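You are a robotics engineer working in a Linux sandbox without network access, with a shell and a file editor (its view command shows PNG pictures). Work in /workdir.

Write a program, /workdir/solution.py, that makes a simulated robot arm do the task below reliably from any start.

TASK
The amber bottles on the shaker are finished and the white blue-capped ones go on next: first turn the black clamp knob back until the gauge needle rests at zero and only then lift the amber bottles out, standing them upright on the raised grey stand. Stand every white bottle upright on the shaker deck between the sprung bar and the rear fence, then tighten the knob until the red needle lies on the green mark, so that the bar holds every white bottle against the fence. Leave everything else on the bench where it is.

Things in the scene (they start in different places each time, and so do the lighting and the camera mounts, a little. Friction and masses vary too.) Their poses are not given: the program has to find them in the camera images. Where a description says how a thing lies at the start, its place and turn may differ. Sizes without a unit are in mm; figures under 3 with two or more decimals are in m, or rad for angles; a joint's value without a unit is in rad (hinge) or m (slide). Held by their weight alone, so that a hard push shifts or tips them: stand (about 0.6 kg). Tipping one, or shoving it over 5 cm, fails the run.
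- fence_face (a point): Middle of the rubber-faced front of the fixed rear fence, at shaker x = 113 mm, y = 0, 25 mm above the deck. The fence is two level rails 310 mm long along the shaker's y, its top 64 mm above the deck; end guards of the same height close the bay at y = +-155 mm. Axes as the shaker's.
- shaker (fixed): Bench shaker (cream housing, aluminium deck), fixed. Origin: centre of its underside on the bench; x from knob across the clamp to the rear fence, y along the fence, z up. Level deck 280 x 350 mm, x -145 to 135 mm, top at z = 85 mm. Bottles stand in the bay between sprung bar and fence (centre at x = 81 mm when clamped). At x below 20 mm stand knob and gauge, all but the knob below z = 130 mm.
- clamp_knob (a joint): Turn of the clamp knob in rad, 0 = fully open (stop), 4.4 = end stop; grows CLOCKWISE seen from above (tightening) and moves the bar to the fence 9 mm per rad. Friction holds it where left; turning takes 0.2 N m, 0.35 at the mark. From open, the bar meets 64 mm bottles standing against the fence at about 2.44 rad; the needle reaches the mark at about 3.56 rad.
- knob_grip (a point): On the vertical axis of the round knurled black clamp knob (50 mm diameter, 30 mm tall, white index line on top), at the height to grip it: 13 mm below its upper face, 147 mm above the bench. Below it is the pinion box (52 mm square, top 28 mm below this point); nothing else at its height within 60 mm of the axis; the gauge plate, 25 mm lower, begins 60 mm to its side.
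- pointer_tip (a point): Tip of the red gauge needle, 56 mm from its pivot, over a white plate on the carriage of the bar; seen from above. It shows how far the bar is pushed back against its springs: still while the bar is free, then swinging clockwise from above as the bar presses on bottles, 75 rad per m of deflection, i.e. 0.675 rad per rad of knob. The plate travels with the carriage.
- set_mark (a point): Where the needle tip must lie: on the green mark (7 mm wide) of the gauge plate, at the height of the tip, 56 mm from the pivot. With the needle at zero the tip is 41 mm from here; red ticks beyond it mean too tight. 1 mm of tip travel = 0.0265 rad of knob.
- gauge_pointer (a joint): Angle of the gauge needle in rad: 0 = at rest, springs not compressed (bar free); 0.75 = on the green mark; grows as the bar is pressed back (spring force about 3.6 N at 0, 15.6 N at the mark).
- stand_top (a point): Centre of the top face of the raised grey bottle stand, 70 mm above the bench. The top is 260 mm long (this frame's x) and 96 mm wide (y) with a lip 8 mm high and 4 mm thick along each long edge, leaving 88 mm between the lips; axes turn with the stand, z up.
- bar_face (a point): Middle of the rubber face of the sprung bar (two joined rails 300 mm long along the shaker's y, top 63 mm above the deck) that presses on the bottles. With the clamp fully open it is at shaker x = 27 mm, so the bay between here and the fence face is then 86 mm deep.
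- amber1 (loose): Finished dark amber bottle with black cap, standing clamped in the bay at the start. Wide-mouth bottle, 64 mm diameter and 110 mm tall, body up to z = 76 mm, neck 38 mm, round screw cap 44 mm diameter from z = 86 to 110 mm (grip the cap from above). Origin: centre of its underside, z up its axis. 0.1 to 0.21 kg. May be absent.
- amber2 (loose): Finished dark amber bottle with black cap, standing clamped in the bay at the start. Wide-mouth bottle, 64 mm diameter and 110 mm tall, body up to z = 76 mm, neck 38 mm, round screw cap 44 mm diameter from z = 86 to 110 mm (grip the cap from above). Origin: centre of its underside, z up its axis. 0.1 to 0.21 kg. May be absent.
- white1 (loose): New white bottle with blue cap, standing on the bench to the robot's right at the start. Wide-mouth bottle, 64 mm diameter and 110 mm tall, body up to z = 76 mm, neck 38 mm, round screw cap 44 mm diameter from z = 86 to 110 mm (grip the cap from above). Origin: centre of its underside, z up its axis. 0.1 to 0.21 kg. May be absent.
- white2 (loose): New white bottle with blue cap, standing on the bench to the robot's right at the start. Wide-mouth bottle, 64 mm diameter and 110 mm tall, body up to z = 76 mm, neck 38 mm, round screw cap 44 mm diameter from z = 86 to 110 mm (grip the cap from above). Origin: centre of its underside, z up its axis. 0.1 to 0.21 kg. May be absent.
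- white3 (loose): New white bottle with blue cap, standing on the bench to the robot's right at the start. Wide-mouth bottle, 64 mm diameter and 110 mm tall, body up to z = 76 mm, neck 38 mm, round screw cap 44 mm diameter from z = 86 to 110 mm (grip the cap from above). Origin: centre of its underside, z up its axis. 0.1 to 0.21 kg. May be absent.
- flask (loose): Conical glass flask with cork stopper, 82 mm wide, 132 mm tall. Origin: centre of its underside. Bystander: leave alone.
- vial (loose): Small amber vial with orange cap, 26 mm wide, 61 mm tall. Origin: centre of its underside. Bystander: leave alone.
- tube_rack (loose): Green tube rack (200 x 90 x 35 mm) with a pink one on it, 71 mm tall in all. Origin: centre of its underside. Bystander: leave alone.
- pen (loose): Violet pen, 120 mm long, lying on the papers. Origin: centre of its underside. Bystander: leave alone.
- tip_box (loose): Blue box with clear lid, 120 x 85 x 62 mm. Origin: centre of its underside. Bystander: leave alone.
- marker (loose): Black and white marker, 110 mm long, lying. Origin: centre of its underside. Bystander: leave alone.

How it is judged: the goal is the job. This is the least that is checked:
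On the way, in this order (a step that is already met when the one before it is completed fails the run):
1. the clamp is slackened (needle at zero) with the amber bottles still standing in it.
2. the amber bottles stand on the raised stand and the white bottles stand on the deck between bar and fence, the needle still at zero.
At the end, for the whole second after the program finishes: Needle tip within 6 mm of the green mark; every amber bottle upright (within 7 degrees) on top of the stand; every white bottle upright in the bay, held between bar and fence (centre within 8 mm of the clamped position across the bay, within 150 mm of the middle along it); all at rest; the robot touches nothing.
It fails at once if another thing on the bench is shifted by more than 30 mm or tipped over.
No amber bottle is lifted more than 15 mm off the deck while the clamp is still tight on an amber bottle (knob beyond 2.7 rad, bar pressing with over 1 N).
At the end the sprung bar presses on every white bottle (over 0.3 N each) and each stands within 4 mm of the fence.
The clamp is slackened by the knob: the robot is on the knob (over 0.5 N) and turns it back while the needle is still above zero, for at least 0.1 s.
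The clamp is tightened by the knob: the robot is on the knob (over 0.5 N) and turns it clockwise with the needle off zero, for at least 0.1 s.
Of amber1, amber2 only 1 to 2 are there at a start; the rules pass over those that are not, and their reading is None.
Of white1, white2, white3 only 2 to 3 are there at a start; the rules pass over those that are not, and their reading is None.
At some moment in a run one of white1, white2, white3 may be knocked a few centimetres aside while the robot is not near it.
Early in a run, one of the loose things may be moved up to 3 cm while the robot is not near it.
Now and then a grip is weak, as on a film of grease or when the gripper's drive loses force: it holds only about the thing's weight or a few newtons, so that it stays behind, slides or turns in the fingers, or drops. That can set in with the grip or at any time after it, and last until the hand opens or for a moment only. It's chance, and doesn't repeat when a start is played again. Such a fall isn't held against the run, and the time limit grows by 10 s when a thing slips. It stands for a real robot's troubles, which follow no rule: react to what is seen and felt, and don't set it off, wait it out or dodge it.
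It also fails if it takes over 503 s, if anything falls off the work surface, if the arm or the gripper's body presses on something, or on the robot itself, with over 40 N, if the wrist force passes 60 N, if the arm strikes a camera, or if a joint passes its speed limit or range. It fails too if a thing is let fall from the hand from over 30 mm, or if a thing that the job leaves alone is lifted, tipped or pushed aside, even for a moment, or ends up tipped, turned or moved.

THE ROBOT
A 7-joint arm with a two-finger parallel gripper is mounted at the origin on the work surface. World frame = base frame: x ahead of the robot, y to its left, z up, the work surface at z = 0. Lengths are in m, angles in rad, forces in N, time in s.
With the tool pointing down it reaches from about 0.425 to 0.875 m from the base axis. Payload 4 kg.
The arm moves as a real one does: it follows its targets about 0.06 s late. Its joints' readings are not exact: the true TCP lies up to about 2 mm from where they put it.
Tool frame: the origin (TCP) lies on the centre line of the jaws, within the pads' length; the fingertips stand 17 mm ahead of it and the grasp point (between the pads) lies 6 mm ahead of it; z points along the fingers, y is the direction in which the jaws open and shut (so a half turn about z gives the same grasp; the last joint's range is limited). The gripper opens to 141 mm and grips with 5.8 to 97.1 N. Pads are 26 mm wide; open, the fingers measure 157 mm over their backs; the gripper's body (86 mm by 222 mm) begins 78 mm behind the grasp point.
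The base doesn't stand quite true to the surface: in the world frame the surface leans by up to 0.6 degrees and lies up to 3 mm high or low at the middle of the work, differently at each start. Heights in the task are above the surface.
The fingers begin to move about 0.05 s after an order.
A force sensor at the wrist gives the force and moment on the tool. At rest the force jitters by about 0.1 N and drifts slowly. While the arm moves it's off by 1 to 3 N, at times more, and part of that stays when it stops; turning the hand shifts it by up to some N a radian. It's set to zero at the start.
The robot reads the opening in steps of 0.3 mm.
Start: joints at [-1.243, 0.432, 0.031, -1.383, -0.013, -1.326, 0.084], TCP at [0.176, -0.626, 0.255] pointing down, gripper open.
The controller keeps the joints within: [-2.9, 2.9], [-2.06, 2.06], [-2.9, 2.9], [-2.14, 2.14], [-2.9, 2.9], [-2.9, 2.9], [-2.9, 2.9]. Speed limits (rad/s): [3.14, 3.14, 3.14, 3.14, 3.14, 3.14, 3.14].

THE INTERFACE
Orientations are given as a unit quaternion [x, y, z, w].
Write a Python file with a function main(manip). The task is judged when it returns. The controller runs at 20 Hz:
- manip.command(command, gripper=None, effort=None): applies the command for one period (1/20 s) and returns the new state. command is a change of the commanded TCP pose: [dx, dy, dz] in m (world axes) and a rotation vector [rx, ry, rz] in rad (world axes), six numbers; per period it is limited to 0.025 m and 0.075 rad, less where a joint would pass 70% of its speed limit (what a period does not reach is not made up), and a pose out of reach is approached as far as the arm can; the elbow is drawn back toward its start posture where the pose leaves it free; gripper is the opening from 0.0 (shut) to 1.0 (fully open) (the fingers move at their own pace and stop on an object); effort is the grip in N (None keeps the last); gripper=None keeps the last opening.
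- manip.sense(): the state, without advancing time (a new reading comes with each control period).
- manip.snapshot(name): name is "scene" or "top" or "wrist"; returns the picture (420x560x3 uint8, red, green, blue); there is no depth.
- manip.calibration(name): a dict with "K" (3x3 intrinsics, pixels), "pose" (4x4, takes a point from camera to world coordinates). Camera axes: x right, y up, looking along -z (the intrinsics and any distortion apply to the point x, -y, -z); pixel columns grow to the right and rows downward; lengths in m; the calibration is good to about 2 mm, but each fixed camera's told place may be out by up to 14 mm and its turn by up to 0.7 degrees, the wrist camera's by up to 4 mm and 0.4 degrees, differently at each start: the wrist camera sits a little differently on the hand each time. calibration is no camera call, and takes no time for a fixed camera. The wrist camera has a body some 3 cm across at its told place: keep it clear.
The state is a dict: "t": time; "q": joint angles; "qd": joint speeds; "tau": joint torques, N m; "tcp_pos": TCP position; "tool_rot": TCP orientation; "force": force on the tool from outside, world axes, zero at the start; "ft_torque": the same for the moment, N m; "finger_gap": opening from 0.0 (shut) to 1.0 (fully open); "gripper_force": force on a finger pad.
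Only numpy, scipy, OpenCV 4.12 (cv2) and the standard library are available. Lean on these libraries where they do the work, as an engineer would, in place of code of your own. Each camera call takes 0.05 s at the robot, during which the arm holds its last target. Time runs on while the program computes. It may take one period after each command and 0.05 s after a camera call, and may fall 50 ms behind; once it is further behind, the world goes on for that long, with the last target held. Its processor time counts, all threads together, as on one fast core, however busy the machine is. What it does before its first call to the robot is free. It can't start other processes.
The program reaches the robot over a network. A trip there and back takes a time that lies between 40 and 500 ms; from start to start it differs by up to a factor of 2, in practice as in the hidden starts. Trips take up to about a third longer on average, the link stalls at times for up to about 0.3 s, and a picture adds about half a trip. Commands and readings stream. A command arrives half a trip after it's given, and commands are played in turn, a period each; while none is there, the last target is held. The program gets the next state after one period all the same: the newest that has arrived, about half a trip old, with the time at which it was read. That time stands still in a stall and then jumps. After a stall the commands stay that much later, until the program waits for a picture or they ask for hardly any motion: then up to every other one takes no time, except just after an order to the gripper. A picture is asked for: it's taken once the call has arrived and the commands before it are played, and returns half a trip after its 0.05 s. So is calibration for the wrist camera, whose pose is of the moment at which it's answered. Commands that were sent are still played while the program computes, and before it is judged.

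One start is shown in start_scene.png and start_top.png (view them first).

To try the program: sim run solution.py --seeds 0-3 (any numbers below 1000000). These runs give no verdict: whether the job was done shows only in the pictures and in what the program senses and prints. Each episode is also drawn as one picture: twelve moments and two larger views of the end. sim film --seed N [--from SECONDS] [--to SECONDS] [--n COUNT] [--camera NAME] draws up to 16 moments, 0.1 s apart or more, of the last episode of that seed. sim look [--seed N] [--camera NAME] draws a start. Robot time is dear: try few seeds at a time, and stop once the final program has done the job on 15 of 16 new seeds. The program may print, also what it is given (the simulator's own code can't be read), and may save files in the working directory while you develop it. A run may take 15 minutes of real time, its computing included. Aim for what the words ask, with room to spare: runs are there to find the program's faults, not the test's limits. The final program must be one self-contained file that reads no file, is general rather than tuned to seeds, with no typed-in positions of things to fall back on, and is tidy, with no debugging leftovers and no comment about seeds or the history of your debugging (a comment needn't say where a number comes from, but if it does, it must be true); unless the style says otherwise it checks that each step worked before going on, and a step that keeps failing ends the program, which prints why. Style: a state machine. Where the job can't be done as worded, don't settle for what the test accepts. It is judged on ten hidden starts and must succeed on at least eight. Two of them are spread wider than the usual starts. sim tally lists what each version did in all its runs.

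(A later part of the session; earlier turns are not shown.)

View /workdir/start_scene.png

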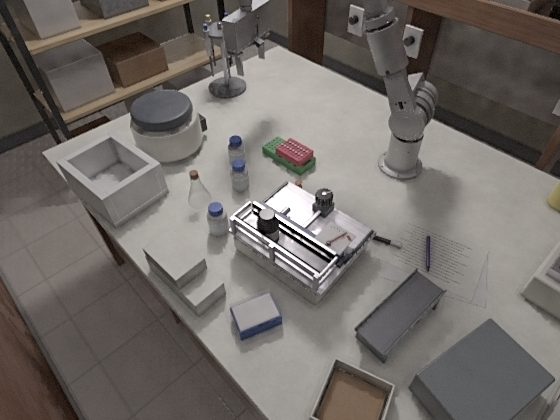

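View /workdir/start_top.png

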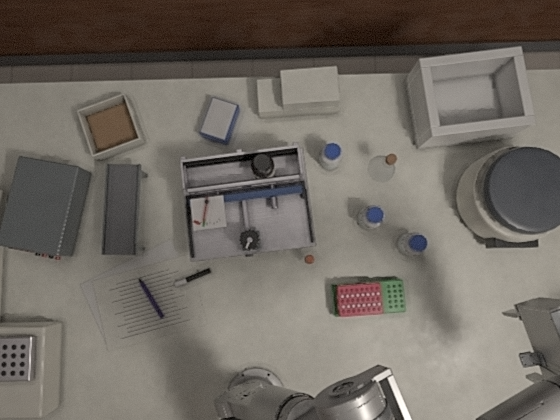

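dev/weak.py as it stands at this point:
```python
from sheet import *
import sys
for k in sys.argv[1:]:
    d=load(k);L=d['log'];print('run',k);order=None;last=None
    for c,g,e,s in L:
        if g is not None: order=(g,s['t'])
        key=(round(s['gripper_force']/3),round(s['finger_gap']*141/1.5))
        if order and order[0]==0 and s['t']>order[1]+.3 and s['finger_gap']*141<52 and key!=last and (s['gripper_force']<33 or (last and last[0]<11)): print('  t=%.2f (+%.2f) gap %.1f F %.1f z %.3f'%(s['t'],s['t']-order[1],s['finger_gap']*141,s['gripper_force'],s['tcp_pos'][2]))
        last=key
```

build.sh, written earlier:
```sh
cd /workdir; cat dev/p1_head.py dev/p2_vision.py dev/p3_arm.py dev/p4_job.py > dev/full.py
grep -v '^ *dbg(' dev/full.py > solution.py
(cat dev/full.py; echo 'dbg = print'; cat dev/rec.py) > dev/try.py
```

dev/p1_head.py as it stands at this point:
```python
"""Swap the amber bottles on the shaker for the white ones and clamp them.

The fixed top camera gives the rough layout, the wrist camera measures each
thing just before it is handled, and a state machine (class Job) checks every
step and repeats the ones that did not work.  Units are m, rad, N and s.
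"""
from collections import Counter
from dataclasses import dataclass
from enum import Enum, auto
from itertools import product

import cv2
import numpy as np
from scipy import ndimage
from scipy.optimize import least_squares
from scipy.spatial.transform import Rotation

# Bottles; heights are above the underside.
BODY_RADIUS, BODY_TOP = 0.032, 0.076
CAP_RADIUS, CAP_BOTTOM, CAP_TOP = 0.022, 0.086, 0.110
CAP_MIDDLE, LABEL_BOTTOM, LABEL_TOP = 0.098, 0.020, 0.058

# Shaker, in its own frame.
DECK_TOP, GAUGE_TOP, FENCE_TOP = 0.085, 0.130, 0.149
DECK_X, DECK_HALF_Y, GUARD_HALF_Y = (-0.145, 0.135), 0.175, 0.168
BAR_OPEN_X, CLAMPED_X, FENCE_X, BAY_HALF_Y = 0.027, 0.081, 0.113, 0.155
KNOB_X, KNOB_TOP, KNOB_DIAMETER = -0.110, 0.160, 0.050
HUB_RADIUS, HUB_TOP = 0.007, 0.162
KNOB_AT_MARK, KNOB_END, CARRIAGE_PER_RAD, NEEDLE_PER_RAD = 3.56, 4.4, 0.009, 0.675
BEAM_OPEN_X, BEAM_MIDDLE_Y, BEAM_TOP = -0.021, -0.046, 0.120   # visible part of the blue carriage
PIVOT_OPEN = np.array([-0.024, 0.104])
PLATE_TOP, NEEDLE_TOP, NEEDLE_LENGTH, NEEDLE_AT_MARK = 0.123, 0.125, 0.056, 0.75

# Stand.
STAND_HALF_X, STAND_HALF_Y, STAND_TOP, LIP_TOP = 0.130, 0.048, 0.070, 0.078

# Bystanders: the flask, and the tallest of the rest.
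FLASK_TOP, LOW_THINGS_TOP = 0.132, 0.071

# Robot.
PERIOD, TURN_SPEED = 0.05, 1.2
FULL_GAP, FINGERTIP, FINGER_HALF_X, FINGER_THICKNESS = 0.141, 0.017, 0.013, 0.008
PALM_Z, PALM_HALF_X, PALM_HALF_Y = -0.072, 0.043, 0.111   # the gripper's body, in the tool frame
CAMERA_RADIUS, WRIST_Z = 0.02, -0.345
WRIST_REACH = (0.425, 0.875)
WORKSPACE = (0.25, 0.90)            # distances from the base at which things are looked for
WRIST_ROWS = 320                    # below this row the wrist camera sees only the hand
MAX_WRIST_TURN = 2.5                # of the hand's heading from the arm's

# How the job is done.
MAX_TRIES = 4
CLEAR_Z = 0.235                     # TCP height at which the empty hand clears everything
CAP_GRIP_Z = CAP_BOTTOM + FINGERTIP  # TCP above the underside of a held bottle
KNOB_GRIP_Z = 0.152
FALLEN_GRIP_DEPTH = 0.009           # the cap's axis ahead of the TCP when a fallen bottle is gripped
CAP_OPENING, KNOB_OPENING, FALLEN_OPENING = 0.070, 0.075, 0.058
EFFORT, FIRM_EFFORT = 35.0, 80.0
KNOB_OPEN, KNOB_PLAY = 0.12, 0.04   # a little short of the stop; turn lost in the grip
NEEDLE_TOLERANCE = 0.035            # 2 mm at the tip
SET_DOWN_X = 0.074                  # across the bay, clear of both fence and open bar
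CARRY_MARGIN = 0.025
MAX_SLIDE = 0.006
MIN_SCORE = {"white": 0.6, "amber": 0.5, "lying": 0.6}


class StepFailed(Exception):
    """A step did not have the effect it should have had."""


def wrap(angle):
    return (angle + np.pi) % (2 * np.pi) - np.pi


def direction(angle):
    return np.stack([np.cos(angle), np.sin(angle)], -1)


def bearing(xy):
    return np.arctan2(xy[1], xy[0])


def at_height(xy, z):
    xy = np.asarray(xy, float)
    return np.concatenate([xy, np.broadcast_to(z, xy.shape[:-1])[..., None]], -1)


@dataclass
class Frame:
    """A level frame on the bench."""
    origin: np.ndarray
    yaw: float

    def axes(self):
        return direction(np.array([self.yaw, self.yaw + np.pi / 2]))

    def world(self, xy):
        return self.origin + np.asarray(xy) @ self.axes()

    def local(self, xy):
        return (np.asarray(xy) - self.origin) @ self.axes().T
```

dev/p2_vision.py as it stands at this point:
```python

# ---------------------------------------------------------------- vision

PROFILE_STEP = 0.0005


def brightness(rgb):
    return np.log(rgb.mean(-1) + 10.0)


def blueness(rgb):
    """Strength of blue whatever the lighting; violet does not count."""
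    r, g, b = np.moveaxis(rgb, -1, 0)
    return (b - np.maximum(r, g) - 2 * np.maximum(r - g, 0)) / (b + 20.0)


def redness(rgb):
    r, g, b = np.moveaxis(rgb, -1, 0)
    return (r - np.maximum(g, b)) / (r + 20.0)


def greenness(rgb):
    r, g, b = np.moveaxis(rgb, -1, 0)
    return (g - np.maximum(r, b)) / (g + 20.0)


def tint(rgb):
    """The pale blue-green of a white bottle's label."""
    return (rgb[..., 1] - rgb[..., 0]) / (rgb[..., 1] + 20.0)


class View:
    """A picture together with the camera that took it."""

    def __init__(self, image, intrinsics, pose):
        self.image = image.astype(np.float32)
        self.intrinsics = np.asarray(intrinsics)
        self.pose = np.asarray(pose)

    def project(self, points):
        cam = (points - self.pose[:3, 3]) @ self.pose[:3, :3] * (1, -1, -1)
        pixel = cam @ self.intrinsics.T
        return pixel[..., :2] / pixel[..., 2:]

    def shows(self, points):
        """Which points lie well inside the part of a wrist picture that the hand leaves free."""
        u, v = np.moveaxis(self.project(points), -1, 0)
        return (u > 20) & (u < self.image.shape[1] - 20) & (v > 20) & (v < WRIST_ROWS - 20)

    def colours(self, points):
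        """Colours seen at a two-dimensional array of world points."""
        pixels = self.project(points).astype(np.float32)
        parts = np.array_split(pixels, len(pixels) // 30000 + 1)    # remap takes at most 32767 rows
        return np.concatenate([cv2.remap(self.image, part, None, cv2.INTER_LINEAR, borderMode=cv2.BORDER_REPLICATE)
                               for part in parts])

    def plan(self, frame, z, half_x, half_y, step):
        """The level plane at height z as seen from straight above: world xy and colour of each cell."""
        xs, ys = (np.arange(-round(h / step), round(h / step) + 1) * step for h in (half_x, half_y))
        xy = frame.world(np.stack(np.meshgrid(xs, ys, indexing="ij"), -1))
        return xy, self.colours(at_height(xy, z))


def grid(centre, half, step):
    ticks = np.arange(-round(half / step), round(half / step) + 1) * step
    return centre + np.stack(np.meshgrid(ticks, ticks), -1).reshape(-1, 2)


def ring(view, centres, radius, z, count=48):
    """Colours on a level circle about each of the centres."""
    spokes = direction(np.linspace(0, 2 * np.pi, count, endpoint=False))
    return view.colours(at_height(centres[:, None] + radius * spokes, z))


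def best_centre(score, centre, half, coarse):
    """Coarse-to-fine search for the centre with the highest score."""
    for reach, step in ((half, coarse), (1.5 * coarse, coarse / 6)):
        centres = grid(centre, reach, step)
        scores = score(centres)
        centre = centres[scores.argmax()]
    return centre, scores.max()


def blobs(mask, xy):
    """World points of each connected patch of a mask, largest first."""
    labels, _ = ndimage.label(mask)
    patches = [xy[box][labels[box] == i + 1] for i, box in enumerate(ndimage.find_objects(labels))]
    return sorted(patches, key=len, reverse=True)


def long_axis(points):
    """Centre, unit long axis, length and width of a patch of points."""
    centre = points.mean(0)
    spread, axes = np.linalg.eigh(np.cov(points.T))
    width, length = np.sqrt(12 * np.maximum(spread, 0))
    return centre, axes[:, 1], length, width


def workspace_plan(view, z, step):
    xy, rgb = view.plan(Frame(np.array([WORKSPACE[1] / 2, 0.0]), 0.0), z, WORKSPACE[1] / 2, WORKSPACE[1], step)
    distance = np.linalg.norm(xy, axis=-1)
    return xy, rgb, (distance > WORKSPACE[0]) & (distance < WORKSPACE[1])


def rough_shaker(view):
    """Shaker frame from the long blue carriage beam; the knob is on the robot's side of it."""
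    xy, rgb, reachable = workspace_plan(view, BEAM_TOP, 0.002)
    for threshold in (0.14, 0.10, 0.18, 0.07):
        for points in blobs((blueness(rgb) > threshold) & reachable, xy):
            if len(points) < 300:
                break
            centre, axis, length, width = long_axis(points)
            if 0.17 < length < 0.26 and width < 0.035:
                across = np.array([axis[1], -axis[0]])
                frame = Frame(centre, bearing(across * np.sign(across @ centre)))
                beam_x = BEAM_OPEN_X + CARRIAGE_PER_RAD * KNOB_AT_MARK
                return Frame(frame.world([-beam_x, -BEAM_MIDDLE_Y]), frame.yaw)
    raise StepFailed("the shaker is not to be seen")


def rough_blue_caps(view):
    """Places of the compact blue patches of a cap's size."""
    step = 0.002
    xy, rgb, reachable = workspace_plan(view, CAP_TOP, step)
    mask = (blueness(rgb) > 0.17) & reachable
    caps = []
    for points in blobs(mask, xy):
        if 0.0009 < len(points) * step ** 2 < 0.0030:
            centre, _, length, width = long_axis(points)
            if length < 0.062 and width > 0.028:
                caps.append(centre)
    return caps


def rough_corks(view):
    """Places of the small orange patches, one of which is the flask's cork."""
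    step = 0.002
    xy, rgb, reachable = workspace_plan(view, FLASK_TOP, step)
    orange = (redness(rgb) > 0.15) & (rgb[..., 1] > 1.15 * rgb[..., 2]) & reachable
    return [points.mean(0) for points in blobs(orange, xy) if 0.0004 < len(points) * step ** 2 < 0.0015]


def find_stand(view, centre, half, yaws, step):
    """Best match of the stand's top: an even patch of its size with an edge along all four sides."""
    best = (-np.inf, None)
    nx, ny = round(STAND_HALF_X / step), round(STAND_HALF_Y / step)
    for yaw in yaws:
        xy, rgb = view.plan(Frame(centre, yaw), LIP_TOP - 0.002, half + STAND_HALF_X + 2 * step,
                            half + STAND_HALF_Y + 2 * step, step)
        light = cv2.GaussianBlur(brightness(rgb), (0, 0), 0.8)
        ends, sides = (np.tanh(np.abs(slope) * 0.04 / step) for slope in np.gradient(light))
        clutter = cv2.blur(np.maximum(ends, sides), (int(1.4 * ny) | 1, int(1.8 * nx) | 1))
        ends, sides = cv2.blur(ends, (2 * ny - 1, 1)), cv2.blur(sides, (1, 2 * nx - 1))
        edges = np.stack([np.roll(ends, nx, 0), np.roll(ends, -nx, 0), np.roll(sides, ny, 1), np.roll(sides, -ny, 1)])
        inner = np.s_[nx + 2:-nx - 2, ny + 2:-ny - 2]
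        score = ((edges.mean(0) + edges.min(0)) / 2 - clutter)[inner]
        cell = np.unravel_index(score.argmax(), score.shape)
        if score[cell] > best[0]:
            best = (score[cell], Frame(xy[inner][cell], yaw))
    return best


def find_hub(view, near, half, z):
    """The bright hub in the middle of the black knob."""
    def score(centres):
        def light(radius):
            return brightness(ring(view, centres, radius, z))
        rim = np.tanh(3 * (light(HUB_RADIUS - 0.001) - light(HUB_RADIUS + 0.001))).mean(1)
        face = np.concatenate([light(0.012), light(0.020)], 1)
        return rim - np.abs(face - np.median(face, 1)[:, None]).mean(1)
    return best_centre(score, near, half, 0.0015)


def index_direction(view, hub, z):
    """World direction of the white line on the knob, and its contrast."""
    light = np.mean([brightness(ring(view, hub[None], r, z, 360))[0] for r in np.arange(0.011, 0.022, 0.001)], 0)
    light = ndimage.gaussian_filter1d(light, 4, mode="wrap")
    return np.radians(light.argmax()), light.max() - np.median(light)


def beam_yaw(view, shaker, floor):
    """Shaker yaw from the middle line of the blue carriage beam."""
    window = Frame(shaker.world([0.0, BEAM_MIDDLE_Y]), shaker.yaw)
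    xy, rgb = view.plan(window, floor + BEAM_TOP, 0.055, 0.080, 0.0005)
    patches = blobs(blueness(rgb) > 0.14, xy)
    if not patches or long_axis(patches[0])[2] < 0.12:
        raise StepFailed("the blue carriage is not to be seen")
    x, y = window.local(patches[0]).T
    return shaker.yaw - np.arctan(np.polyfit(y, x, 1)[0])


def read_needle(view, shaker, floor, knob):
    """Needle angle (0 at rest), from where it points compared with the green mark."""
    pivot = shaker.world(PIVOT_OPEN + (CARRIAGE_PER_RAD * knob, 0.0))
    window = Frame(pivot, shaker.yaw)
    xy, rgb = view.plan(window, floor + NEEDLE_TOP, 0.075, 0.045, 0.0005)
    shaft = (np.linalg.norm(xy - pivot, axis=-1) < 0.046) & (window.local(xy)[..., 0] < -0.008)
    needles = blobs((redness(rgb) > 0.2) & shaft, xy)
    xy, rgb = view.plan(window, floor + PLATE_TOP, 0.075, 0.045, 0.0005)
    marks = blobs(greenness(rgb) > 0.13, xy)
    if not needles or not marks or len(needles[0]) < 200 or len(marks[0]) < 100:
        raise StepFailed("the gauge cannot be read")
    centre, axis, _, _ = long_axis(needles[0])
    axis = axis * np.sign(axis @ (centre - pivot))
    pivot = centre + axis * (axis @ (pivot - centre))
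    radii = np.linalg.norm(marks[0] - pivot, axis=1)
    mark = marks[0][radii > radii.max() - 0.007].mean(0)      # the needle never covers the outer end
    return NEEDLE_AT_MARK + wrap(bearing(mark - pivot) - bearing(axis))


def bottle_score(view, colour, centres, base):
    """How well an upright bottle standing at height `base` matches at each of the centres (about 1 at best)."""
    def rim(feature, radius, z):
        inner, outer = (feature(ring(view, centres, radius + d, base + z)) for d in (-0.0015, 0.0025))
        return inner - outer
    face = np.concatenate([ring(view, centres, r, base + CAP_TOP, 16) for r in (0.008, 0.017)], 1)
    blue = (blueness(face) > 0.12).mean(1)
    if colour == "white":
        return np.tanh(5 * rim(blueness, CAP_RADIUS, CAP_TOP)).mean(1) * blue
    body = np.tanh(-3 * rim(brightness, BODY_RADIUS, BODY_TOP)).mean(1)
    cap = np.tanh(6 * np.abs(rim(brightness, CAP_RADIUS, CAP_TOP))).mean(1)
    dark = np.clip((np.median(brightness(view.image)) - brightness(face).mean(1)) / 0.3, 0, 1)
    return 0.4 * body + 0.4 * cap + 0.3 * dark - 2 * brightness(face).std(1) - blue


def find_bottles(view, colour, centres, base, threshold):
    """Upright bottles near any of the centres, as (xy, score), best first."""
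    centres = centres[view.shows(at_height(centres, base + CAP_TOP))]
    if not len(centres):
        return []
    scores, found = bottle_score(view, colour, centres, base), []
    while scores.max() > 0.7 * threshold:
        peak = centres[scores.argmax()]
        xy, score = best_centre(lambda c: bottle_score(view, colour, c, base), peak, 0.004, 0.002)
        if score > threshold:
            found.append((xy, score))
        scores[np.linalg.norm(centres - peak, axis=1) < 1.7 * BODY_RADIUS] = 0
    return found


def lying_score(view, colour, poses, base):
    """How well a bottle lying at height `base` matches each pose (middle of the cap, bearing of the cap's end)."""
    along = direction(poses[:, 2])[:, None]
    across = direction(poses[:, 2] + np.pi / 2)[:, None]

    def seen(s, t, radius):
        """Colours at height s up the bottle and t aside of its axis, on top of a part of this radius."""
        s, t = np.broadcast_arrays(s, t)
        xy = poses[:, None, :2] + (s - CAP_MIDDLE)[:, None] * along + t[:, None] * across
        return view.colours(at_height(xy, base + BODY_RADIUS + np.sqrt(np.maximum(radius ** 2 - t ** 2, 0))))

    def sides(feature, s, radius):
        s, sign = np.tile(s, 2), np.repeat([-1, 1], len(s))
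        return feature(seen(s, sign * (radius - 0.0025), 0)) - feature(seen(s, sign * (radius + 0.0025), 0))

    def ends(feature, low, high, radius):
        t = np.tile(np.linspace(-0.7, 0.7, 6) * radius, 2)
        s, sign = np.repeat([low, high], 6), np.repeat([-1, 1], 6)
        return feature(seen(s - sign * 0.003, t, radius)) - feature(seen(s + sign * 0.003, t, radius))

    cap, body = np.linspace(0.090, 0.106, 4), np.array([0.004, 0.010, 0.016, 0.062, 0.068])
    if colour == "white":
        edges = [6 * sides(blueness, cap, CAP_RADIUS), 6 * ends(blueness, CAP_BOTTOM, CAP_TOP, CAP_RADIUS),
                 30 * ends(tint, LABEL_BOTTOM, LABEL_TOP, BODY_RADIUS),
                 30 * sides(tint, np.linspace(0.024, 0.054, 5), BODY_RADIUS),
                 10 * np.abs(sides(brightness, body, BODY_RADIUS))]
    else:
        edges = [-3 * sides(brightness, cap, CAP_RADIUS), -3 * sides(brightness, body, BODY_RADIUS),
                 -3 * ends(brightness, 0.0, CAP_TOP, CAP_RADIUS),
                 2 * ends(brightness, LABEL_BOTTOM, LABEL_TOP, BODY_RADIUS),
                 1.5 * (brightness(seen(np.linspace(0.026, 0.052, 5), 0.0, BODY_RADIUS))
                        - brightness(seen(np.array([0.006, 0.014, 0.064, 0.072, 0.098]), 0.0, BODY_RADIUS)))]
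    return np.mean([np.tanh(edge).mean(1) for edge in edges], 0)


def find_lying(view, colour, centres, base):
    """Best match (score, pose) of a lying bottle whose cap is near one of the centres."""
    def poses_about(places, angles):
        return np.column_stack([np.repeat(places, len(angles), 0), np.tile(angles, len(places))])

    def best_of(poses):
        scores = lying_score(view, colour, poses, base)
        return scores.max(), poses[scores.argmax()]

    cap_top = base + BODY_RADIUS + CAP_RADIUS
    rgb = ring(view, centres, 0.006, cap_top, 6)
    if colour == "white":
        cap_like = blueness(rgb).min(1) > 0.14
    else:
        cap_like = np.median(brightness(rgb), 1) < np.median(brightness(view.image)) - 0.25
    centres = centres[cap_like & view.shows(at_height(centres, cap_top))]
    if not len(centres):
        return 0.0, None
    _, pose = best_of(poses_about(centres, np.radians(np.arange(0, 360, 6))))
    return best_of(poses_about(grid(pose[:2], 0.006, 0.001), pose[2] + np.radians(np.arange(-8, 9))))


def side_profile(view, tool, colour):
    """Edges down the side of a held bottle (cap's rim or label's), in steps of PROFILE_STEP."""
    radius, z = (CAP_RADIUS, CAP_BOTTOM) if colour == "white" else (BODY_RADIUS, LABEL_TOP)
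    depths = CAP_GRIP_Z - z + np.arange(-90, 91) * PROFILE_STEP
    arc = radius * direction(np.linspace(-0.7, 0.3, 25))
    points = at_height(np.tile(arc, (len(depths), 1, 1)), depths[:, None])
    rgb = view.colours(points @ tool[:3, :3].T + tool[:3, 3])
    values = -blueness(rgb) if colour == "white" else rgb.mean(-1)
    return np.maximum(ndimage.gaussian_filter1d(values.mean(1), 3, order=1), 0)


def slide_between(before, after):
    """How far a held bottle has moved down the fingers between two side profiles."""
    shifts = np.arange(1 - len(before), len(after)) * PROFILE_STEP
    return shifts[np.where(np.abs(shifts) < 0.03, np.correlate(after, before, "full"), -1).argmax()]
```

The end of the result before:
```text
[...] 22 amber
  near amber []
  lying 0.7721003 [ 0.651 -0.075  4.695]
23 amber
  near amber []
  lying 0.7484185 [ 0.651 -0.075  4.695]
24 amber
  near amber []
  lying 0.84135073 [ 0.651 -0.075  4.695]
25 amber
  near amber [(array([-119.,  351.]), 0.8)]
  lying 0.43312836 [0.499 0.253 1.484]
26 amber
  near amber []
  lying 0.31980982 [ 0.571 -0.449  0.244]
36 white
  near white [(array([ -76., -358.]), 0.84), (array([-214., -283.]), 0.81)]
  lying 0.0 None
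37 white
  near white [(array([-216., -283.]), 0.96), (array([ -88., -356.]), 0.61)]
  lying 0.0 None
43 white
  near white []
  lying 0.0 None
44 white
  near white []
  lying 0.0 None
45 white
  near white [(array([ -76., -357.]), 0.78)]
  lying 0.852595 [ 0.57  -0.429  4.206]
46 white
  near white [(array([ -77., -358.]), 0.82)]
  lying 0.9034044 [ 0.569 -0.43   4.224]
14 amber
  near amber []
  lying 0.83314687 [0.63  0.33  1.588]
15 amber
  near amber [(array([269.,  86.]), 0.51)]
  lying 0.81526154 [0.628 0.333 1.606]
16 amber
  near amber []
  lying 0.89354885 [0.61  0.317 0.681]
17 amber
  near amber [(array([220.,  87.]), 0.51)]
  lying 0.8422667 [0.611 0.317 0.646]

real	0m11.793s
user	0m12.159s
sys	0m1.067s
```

```bash
cd /workdir; python3 - <<'E'
def rep(s,a,b):
    assert s.count(a)==1,(s.count(a),a); return s.replace(a,b)
h=open('dev/p1_head.py').read()
h=rep(h,"WRIST_ROWS = 320                    # below this row the wrist camera sees only the hand\n","BODY_ROW, FINGER_ROW, FINGER_COLUMNS = 320, 235, (185, 445)   # where the open hand shows in a wrist picture\n")
h=rep(h,'"amber": 0.5,','"amber": 0.55,')
open('dev/p1_head.py','w').write(h)
v=open('dev/p2_vision.py').read()
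v=rep(v,"        return (u > 20) & (u < self.image.shape[1] - 20) & (v > 20) & (v < WRIST_ROWS - 20)\n","""        between_fingers = (u > FINGER_COLUMNS[0]) & (u < FINGER_COLUMNS[1])
        lowest = np.where(between_fingers, BODY_ROW - 20, FINGER_ROW)
        return (u > 20) & (u < self.image.shape[1] - 20) & (v > 20) & (v < lowest)
""")
open('dev/p2_vision.py','w').write(v)
E
sed -i "s/^SPOTS=.*/SPOTS=[{('amber',2):.12,('white',1):-.145,('white',3):-.195},{('amber',2):.12,('white',1):-.195,('white',2):-.195}]/" dev/droptest.py
sh dev/build.sh; (cat dev/full.py; echo 'dbg = print'; cat dev/droptest.py dev/rec.py) > dev/try_drop.py; sim run dev/try_drop.py --seeds 17,2 | grep -v "slide -\?[01]\.[05] 43.5 35.0"
```

```text
seed 17: ran (391.56 s, 4.12 s of it while the program computed)
  peaks (forces smoothed over 0.04 s; joint_speed as a share of its limit): {'wrist_N': 13.9, 'joint_speed': 0.51}
  printed:
    0.3 SURVEY
      corks []
    1.1 MEASURE_SHAKER
      shaker Frame(origin=array([0.56793561, 0.0272169 ]), yaw=np.float64(-0.03230789749615479)) 0.004895842107667053 [-0.01434717  0.00450903] 0.75536096
    22.7 SLACKEN
      knob 3.546 0.736 0.9101963
      knob 0.125 -0.004 0.8739095
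    44.9 CHOOSE
    44.9 CHECK_EMPTIED
      bay amber [(array([81., 47.]), 0.82), (array([ 83., -71.]), 0.8)] 0.73
      stand 0.8679316 Frame(origin=array([0.49145786, 0.3774398 ]), yaw=np.float64(0.19198621771937627))
    51.8 CHOOSE
    51.8 GRASP
      near amber [(array([84., 44.]), 0.76)]
    58.8 LIFT
    63.5 CARRY
    67.5 SET_DOWN
      touch True 1.4 [-0.9 -0.7 12.9] 34.929224252700806
    76.0 CHECK_PLACE
      near amber [(array([-141.,  339.]), 0.89)]
    78.2 CHOOSE
    78.2 GRASP
      near amber [(array([ 84., -74.]), 0.78)]
    85.7 LIFT
    90.3 CARRY
    DROP 0.12
      weak 92.6083 0.0
    93 s, CARRY: the amber bottle has slipped out of the fingers
    92.7 PUT_BACK
    95.7 SEARCH
      near amber [(array([-141.,  339.]), 0.83)]
      near amber [(array([-141.,  339.]), 0.83)]
      lying 0.55416393 [0.61386084 0.16084578 2.04203522]
      near amber []
      near amber []
      lying 0.7702939 [0.65386084 0.04984578 4.9043752 ]
    101.6 GRASP_FALLEN
      near amber []
      lying 0.74661523 [0.65686451 0.05283878 4.9043752 ]
      plan 29.999999999999996 1 -1
    123.2 STAND_UP
      touch True 5.5 [-0.8 -0.6  8.1] [-0.77  0.74  0.44 -1.35  0.67 -1.56 -2.09]
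    148.3 GRASP
      near amber [(array([  69., -107.]), 0.77)]
    154.2 LIFT
    158.7 CARRY
    163.4 SET_DOWN
      touch True 2.7 [-0.5 -0.7 10.9] 34.89249050617218
    171.6 CHECK_PLACE
      near amber [(array([-35., 361.]), 0.85)]
    173.7 CHOOSE
    173.7 CHECK_EMPTIED
      bay amber [] -0.02
    177.7 CHOOSE
    177.7 GRASP
      near white [(array([  31., -343.]), 0.96)]
    185.6 LIFT
      weak 186.9 14.887910038232803
    187 s, LIFT: the grip has weakened to 13 N
    187.0 PUT_BACK
      slide 7.5 43.8 12.4 [ 0.2 -0.6 -1.4]
      touch True 3.1 [-0.1 -0.4  1.2] 12.436538636684418
    193.2 GRASP
      near white [(array([  31., -343.]), 0.96)]
    199.3 LIFT
    204.5 CARRY
    DROP -0.145
      weak 207.6167 0.0
    208 s, CARRY: the white bottle has slipped out of the fingers
    207.7 PUT_BACK
    210.6 SEARCH
      near white [(array([ 73., -96.]), 0.77)]
    212.8 GRASP
      near white [(array([  74., -104.]), 0.97)]
    219.3 LIFT
    223.8 CARRY
      bay white [] 0.36
    226.4 SET_DOWN
      touch True 1.3 [-0.   0.3  7.9] 34.982078075408936
    235.0 CHECK_PLACE
      near white [(array([ 75., 101.]), 0.97)]
    237.1 CHOOSE
    237.1 GRASP
      near white [(array([ -87., -470.]), 0.92), (array([-113., -409.]), 0.95)]
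    244.9 LIFT
    250.1 CARRY
      bay white [(array([ 76., 104.]), 0.96)] 0.93
    254.4 SET_DOWN
      touch True 3.3 [-1.1 -0.6  9.7] 35.01202940940857
    262.4 CHECK_PLACE
      near white [(array([75., -2.]), 0.97)]
    264.5 CHOOSE
    264.5 GRASP
      near white [(array([ -86., -472.]), 0.94)]
      near white [(array([ -86., -473.]), 0.96)]
    274.1 LIFT
    279.1 CARRY
    DROP -0.195
    283 s, CARRY: the white bottle has slipped out of the fingers
    283.5 PUT_BACK
    286.4 SEARCH
      near white [(array([75., -0.]), 0.93)]
      near white [(array([75., -0.]), 0.93)]
      lying 0.0 None
      near white []
      near white []
      lying 0.8164487 [ 0.58532172 -0.31396033  4.32841654]
    291.2 GRASP_FALLEN
      near white []
      lying 0.8755065 [ 0.58405729 -0.31596359  4.32841654]
      plan 29.999999999999996 1 -1
    313.2 STAND_UP
      touch True 3.5 [-0.  -0.5  8.3] [-0.78  0.74  0.44 -1.35  0.67 -1.56 -2.09]
    339.5 GRASP
      near white [(array([  72., -104.]), 0.97)]
    345.6 LIFT
    350.3 CARRY
      bay white [(array([75., -1.]), 0.96)] 0.88
    351.7 SET_DOWN
      touch True -1.0 [-2.7  1.1 13.7] 34.992899894714355
    360.6 CHECK_PLACE
      near white [(array([  75., -101.]), 0.97)]
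    362.8 CHOOSE
    362.8 CHECK_LOADED
      bay white [(array([74.,  0.]), 0.95), (array([ 73., -98.]), 0.87), (array([ 74., 103.]), 0.87)] 0.93
    366.8 TIGHTEN
      knob 0.16 0.004 0.8685303
      knob 3.493 0.724 0.90282154
    387.3 CHECK_CLAMPED
      bay white [(array([80., -1.]), 0.95), (array([ 79., -98.]), 0.87), (array([ 80., 102.]), 0.88)] 0.92
    Done: amber bottles on the stand, white bottles clamped, needle on the mark.
    saved /workdir/dev/runs/1799224154_42074.pkl
seed 2: ran (304.62 s, 5.99 s of it while the program computed)
  peaks (forces smoothed over 0.04 s; joint_speed as a share of its limit): {'wrist_N': 14.27, 'joint_speed': 0.67}
  printed:
    0.2 SURVEY
      corks [array([ 0.80726667, -0.34658333]), array([ 0.35468627, -0.15668627])]
    1.0 MEASURE_SHAKER
      shaker Frame(origin=array([ 0.56558312, -0.1071134 ]), yaw=np.float64(-0.09867022673951781)) -0.0027475088002492654 [ 0.01187303 -0.001896  ] 0.72138476
    21.3 SLACKEN
      knob 3.409 0.646 0.85323095
      knob 0.146 -0.014 1.0029874
    43.0 CHOOSE
    43.0 CHECK_EMPTIED
      bay amber [(array([  84., -102.]), 0.83), (array([81., 85.]), 0.81)] 0.75
      stand 0.86683613 Frame(origin=array([0.53726904, 0.24908158]), yaw=np.float64(-0.0349065850398866))
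    49.4 CHOOSE
    49.4 GRASP
      near amber [(array([84., 83.]), 0.77)]
    55.9 LIFT
    60.3 CARRY
    64.0 SET_DOWN
      touch True 0.7 [-1.2  0.8 14.2] 34.94949460029602
    72.2 CHECK_PLACE
      near amber [(array([-116.,  351.]), 0.84)]
    74.3 CHOOSE
    74.3 GRASP
      near amber [(array([  81., -101.]), 0.8)]
    81.7 LIFT
    86.1 CARRY
    DROP 0.12
      weak 88.5167 0.0
    89 s, CARRY: the amber bottle has slipped out of the fingers
    88.7 PUT_BACK
    91.4 SEARCH
      near amber [(array([-118.,  353.]), 0.89)]
      near amber [(array([-118.,  353.]), 0.89)]
      lying 0.51788455 [0.64657095 0.00571675 4.29350996]
      near amber []
      near amber []
      lying 0.8411134 [ 0.63657095 -0.08128325  4.4331363 ]
    97.4 GRASP_FALLEN
      near amber []
      lying 0.88252985 [ 0.63767765 -0.08003699  4.52040276]
      plan 29.999999999999996 1 -1
    118.2 STAND_UP
      touch True 9.2 [-1.4  0.   7.8] [-0.94  0.85  0.48 -1.16  0.58 -1.69 -2.06]
    142.0 GRASP
      near amber [(array([  67., -111.]), 0.76)]
    148.0 LIFT
      weak 149.0167 15.127311050891876
      slide 0.0 43.8 15.1 [-0.4  0.5 -1.2]
    149 s, LIFT: the grip has weakened to 15 N
    149.1 PUT_BACK
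      slide 0.0 43.8 15.1 [-0.2  0.3 -1.3]
      touch True -4.4 [-0.2  0.1  1.5] 15.125429928302765
    155.1 GRASP
      near amber [(array([  68., -111.]), 0.8)]
    160.9 LIFT
    165.2 CARRY
    169.6 SET_DOWN
      touch True 2.5 [-0.6  0.6  9.1] 34.99298930168152
    177.3 CHECK_PLACE
      near amber [(array([ -8., 350.]), 0.87)]
    179.4 CHOOSE
    179.4 CHECK_EMPTIED
      bay amber [] 0.1
    183.3 CHOOSE
    183.3 GRASP
      near white [(array([  24., -322.]), 0.97)]
    191.0 LIFT
    195.8 CARRY
    DROP -0.195
    199 s, CARRY: the white bottle has slipped out of the fingers
    198.5 PUT_BACK
    201.4 SEARCH
      near white []
      near white []
      lying 0.0 None
      near white [(array([ -76., -359.]), 0.78)]
      near white [(array([-213., -283.]), 0.77), (array([ -76., -359.]), 0.78)]
      lying 0.83992994 [ 0.58049372 -0.4552927   4.38077642]
    206.6 GRASP_FALLEN
      near white [(array([ -77., -359.]), 0.84)]
      lying 0.8990234 [ 0.58043122 -0.45562369  4.38077642]
    209.3 CHOOSE
    209.3 GRASP
      near white [(array([ -79., -359.]), 0.97)]
    215.5 LIFT
    220.4 CARRY
    DROP -0.195
      weak 223.3833 0.0
    223 s, CARRY: the white bottle has slipped out of the fingers
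    223.5 PUT_BACK
    226.2 SEARCH
      near white [(array([  60., -216.]), 0.76)]
    228.6 GRASP
      near white [(array([  60., -216.]), 0.97)]
    235.2 LIFT
    240.0 CARRY
      bay white [] 0.37
    243.4 SET_DOWN
      touch True 1.8 [-2.4  1.1 11.4] 34.98987793922424
    251.0 CHECK_PLACE
      near white [(array([ 74., 101.]), 0.98)]
    253.1 CHOOSE
    253.1 GRASP
      near white [(array([-217., -283.]), 0.98)]
      near white [(array([-216., -283.]), 0.98)]
    262.4 LIFT
    267.1 CARRY
      bay white [(array([ 74., 101.]), 0.97)] 0.95
    271.5 SET_DOWN
      touch True 2.4 [-2.3  1.  12.3] 35.010448694229126
    279.0 CHECK_PLACE
      near white [(array([74., -2.]), 0.98)]
    281.1 CHOOSE
    281.1 SEARCH
      near white []
      near white []
      lying 0.7675263 [ 0.68243122 -0.50962369  4.53785606]
    283.8 GRASP_FALLEN
      near white []
      lying 0.8514967 [ 0.67979832 -0.50851407  4.50294947]
    287 s, GRASP_FALLEN: the white bottle has fallen where the hand cannot stand it up
    286.7 SEARCH
      near white []
      near white []
      lying 0.7671857 [ 0.68304601 -0.50687543  4.53785606]
    289.2 GRASP_FALLEN
      near white []
      lying 0.8486142 [ 0.68041311 -0.50876581  4.52040276]
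    292 s, GRASP_FALLEN: the white bottle has fallen where the hand cannot stand it up
    292.0 SEARCH
      near white []
      near white []
      lying 0.76451737 [ 0.68237287 -0.50693883  4.52040276]
    294.7 GRASP_FALLEN
      near white []
      lying 0.84149516 [ 0.6803692  -0.50794583  4.50294947]
    297 s, GRASP_FALLEN: the white bottle has fallen where the hand cannot stand it up
    297.4 SEARCH
      near white []
      near white []
      lying 0.77885 [ 0.683285   -0.50706748  4.53785606]
    300.0 GRASP_FALLEN
      near white []
      lying 0.84769946 [ 0.6806521  -0.50795786  4.52040276]
    303 s, GRASP_FALLEN: the white bottle has fallen where the hand cannot stand it up
    Stopped: GRASP_FALLEN failed 4 times, last because the white bottle has fallen where the hand cannot stand it up.
    saved /workdir/dev/runs/1799224052_42074.pkl
seed 2 drawn, picture: /workdir/pics/film_12_2.png
seed 17 drawn, picture: /workdir/pics/film_12_17.png
2 run
```

View /workdir/pics/film_12_17.png

```bash
cd /workdir; sim film --seed 17 --from 300 --to 340 --n 12 --camera scene; cd dev; python3 weak.py 1799224154 1799224052 | grep -v "F 3[45]"
```

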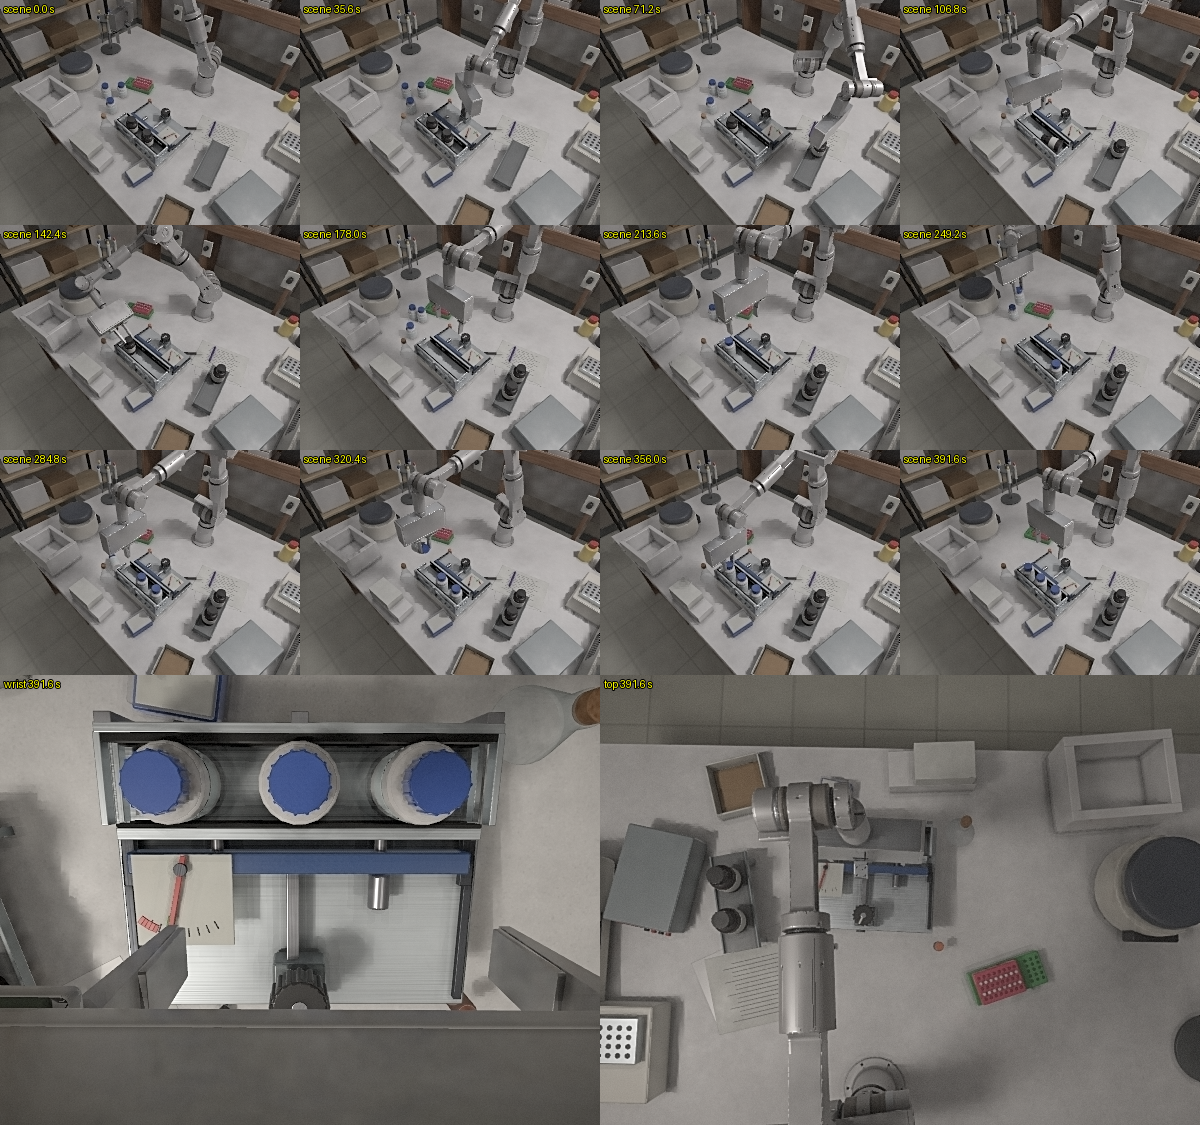

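```text
picture: /workdir/pics/part_1_17.png
run 1799224154
  t=92.51 (+0.73) gap 50.1 F 0.0 z 0.283
  t=92.56 (+0.78) gap 43.5 F 0.0 z 0.283
  t=92.61 (+0.83) gap 36.6 F 0.0 z 0.283
  t=92.97 (+0.31) gap 0.6 F 0.0 z 0.282
  t=123.09 (+1.01) gap 43.2 F 79.9 z 0.130
  t=186.90 (+2.44) gap 43.8 F 14.9 z 0.108
  t=207.57 (+0.75) gap 45.7 F 0.0 z 0.283
  t=207.62 (+0.80) gap 38.8 F 0.0 z 0.283
  t=207.99 (+0.33) gap 0.6 F 0.0 z 0.284
  t=282.07 (+0.36) gap 45.1 F 0.0 z 0.281
  t=283.54 (+1.83) gap 0.6 F 0.0 z 0.282
  t=313.11 (+1.06) gap 42.9 F 80.0 z 0.045
run 1799224052
  t=88.47 (+0.65) gap 46.8 F 0.0 z 0.275
  t=88.52 (+0.70) gap 39.9 F 0.0 z 0.275
  t=118.11 (+0.97) gap 44.0 F 79.1 z 0.122
  t=147.97 (+1.03) gap 43.8 F 18.5 z 0.185
  t=148.01 (+1.07) gap 43.8 F 15.7 z 0.185
  t=198.44 (+0.72) gap 47.9 F 0.0 z 0.274
  t=198.49 (+0.78) gap 41.0 F 0.0 z 0.275
  t=198.54 (+0.82) gap 34.1 F 0.0 z 0.275
  t=198.60 (+0.88) gap 25.8 F 0.0 z 0.275
  t=198.65 (+0.93) gap 18.8 F 0.0 z 0.274
  t=198.66 (+0.94) gap 17.4 F 0.0 z 0.275
  t=198.71 (+0.99) gap 10.5 F 0.0 z 0.275
  t=198.80 (+1.08) gap 1.7 F 0.0 z 0.275
  t=198.85 (+1.13) gap 0.6 F 0.0 z 0.275
  t=223.35 (+0.75) gap 42.4 F 0.0 z 0.275
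  t=223.38 (+0.78) gap 37.7 F 0.0 z 0.275
  t=223.75 (+0.32) gap 0.6 F 0.0 z 0.275
```

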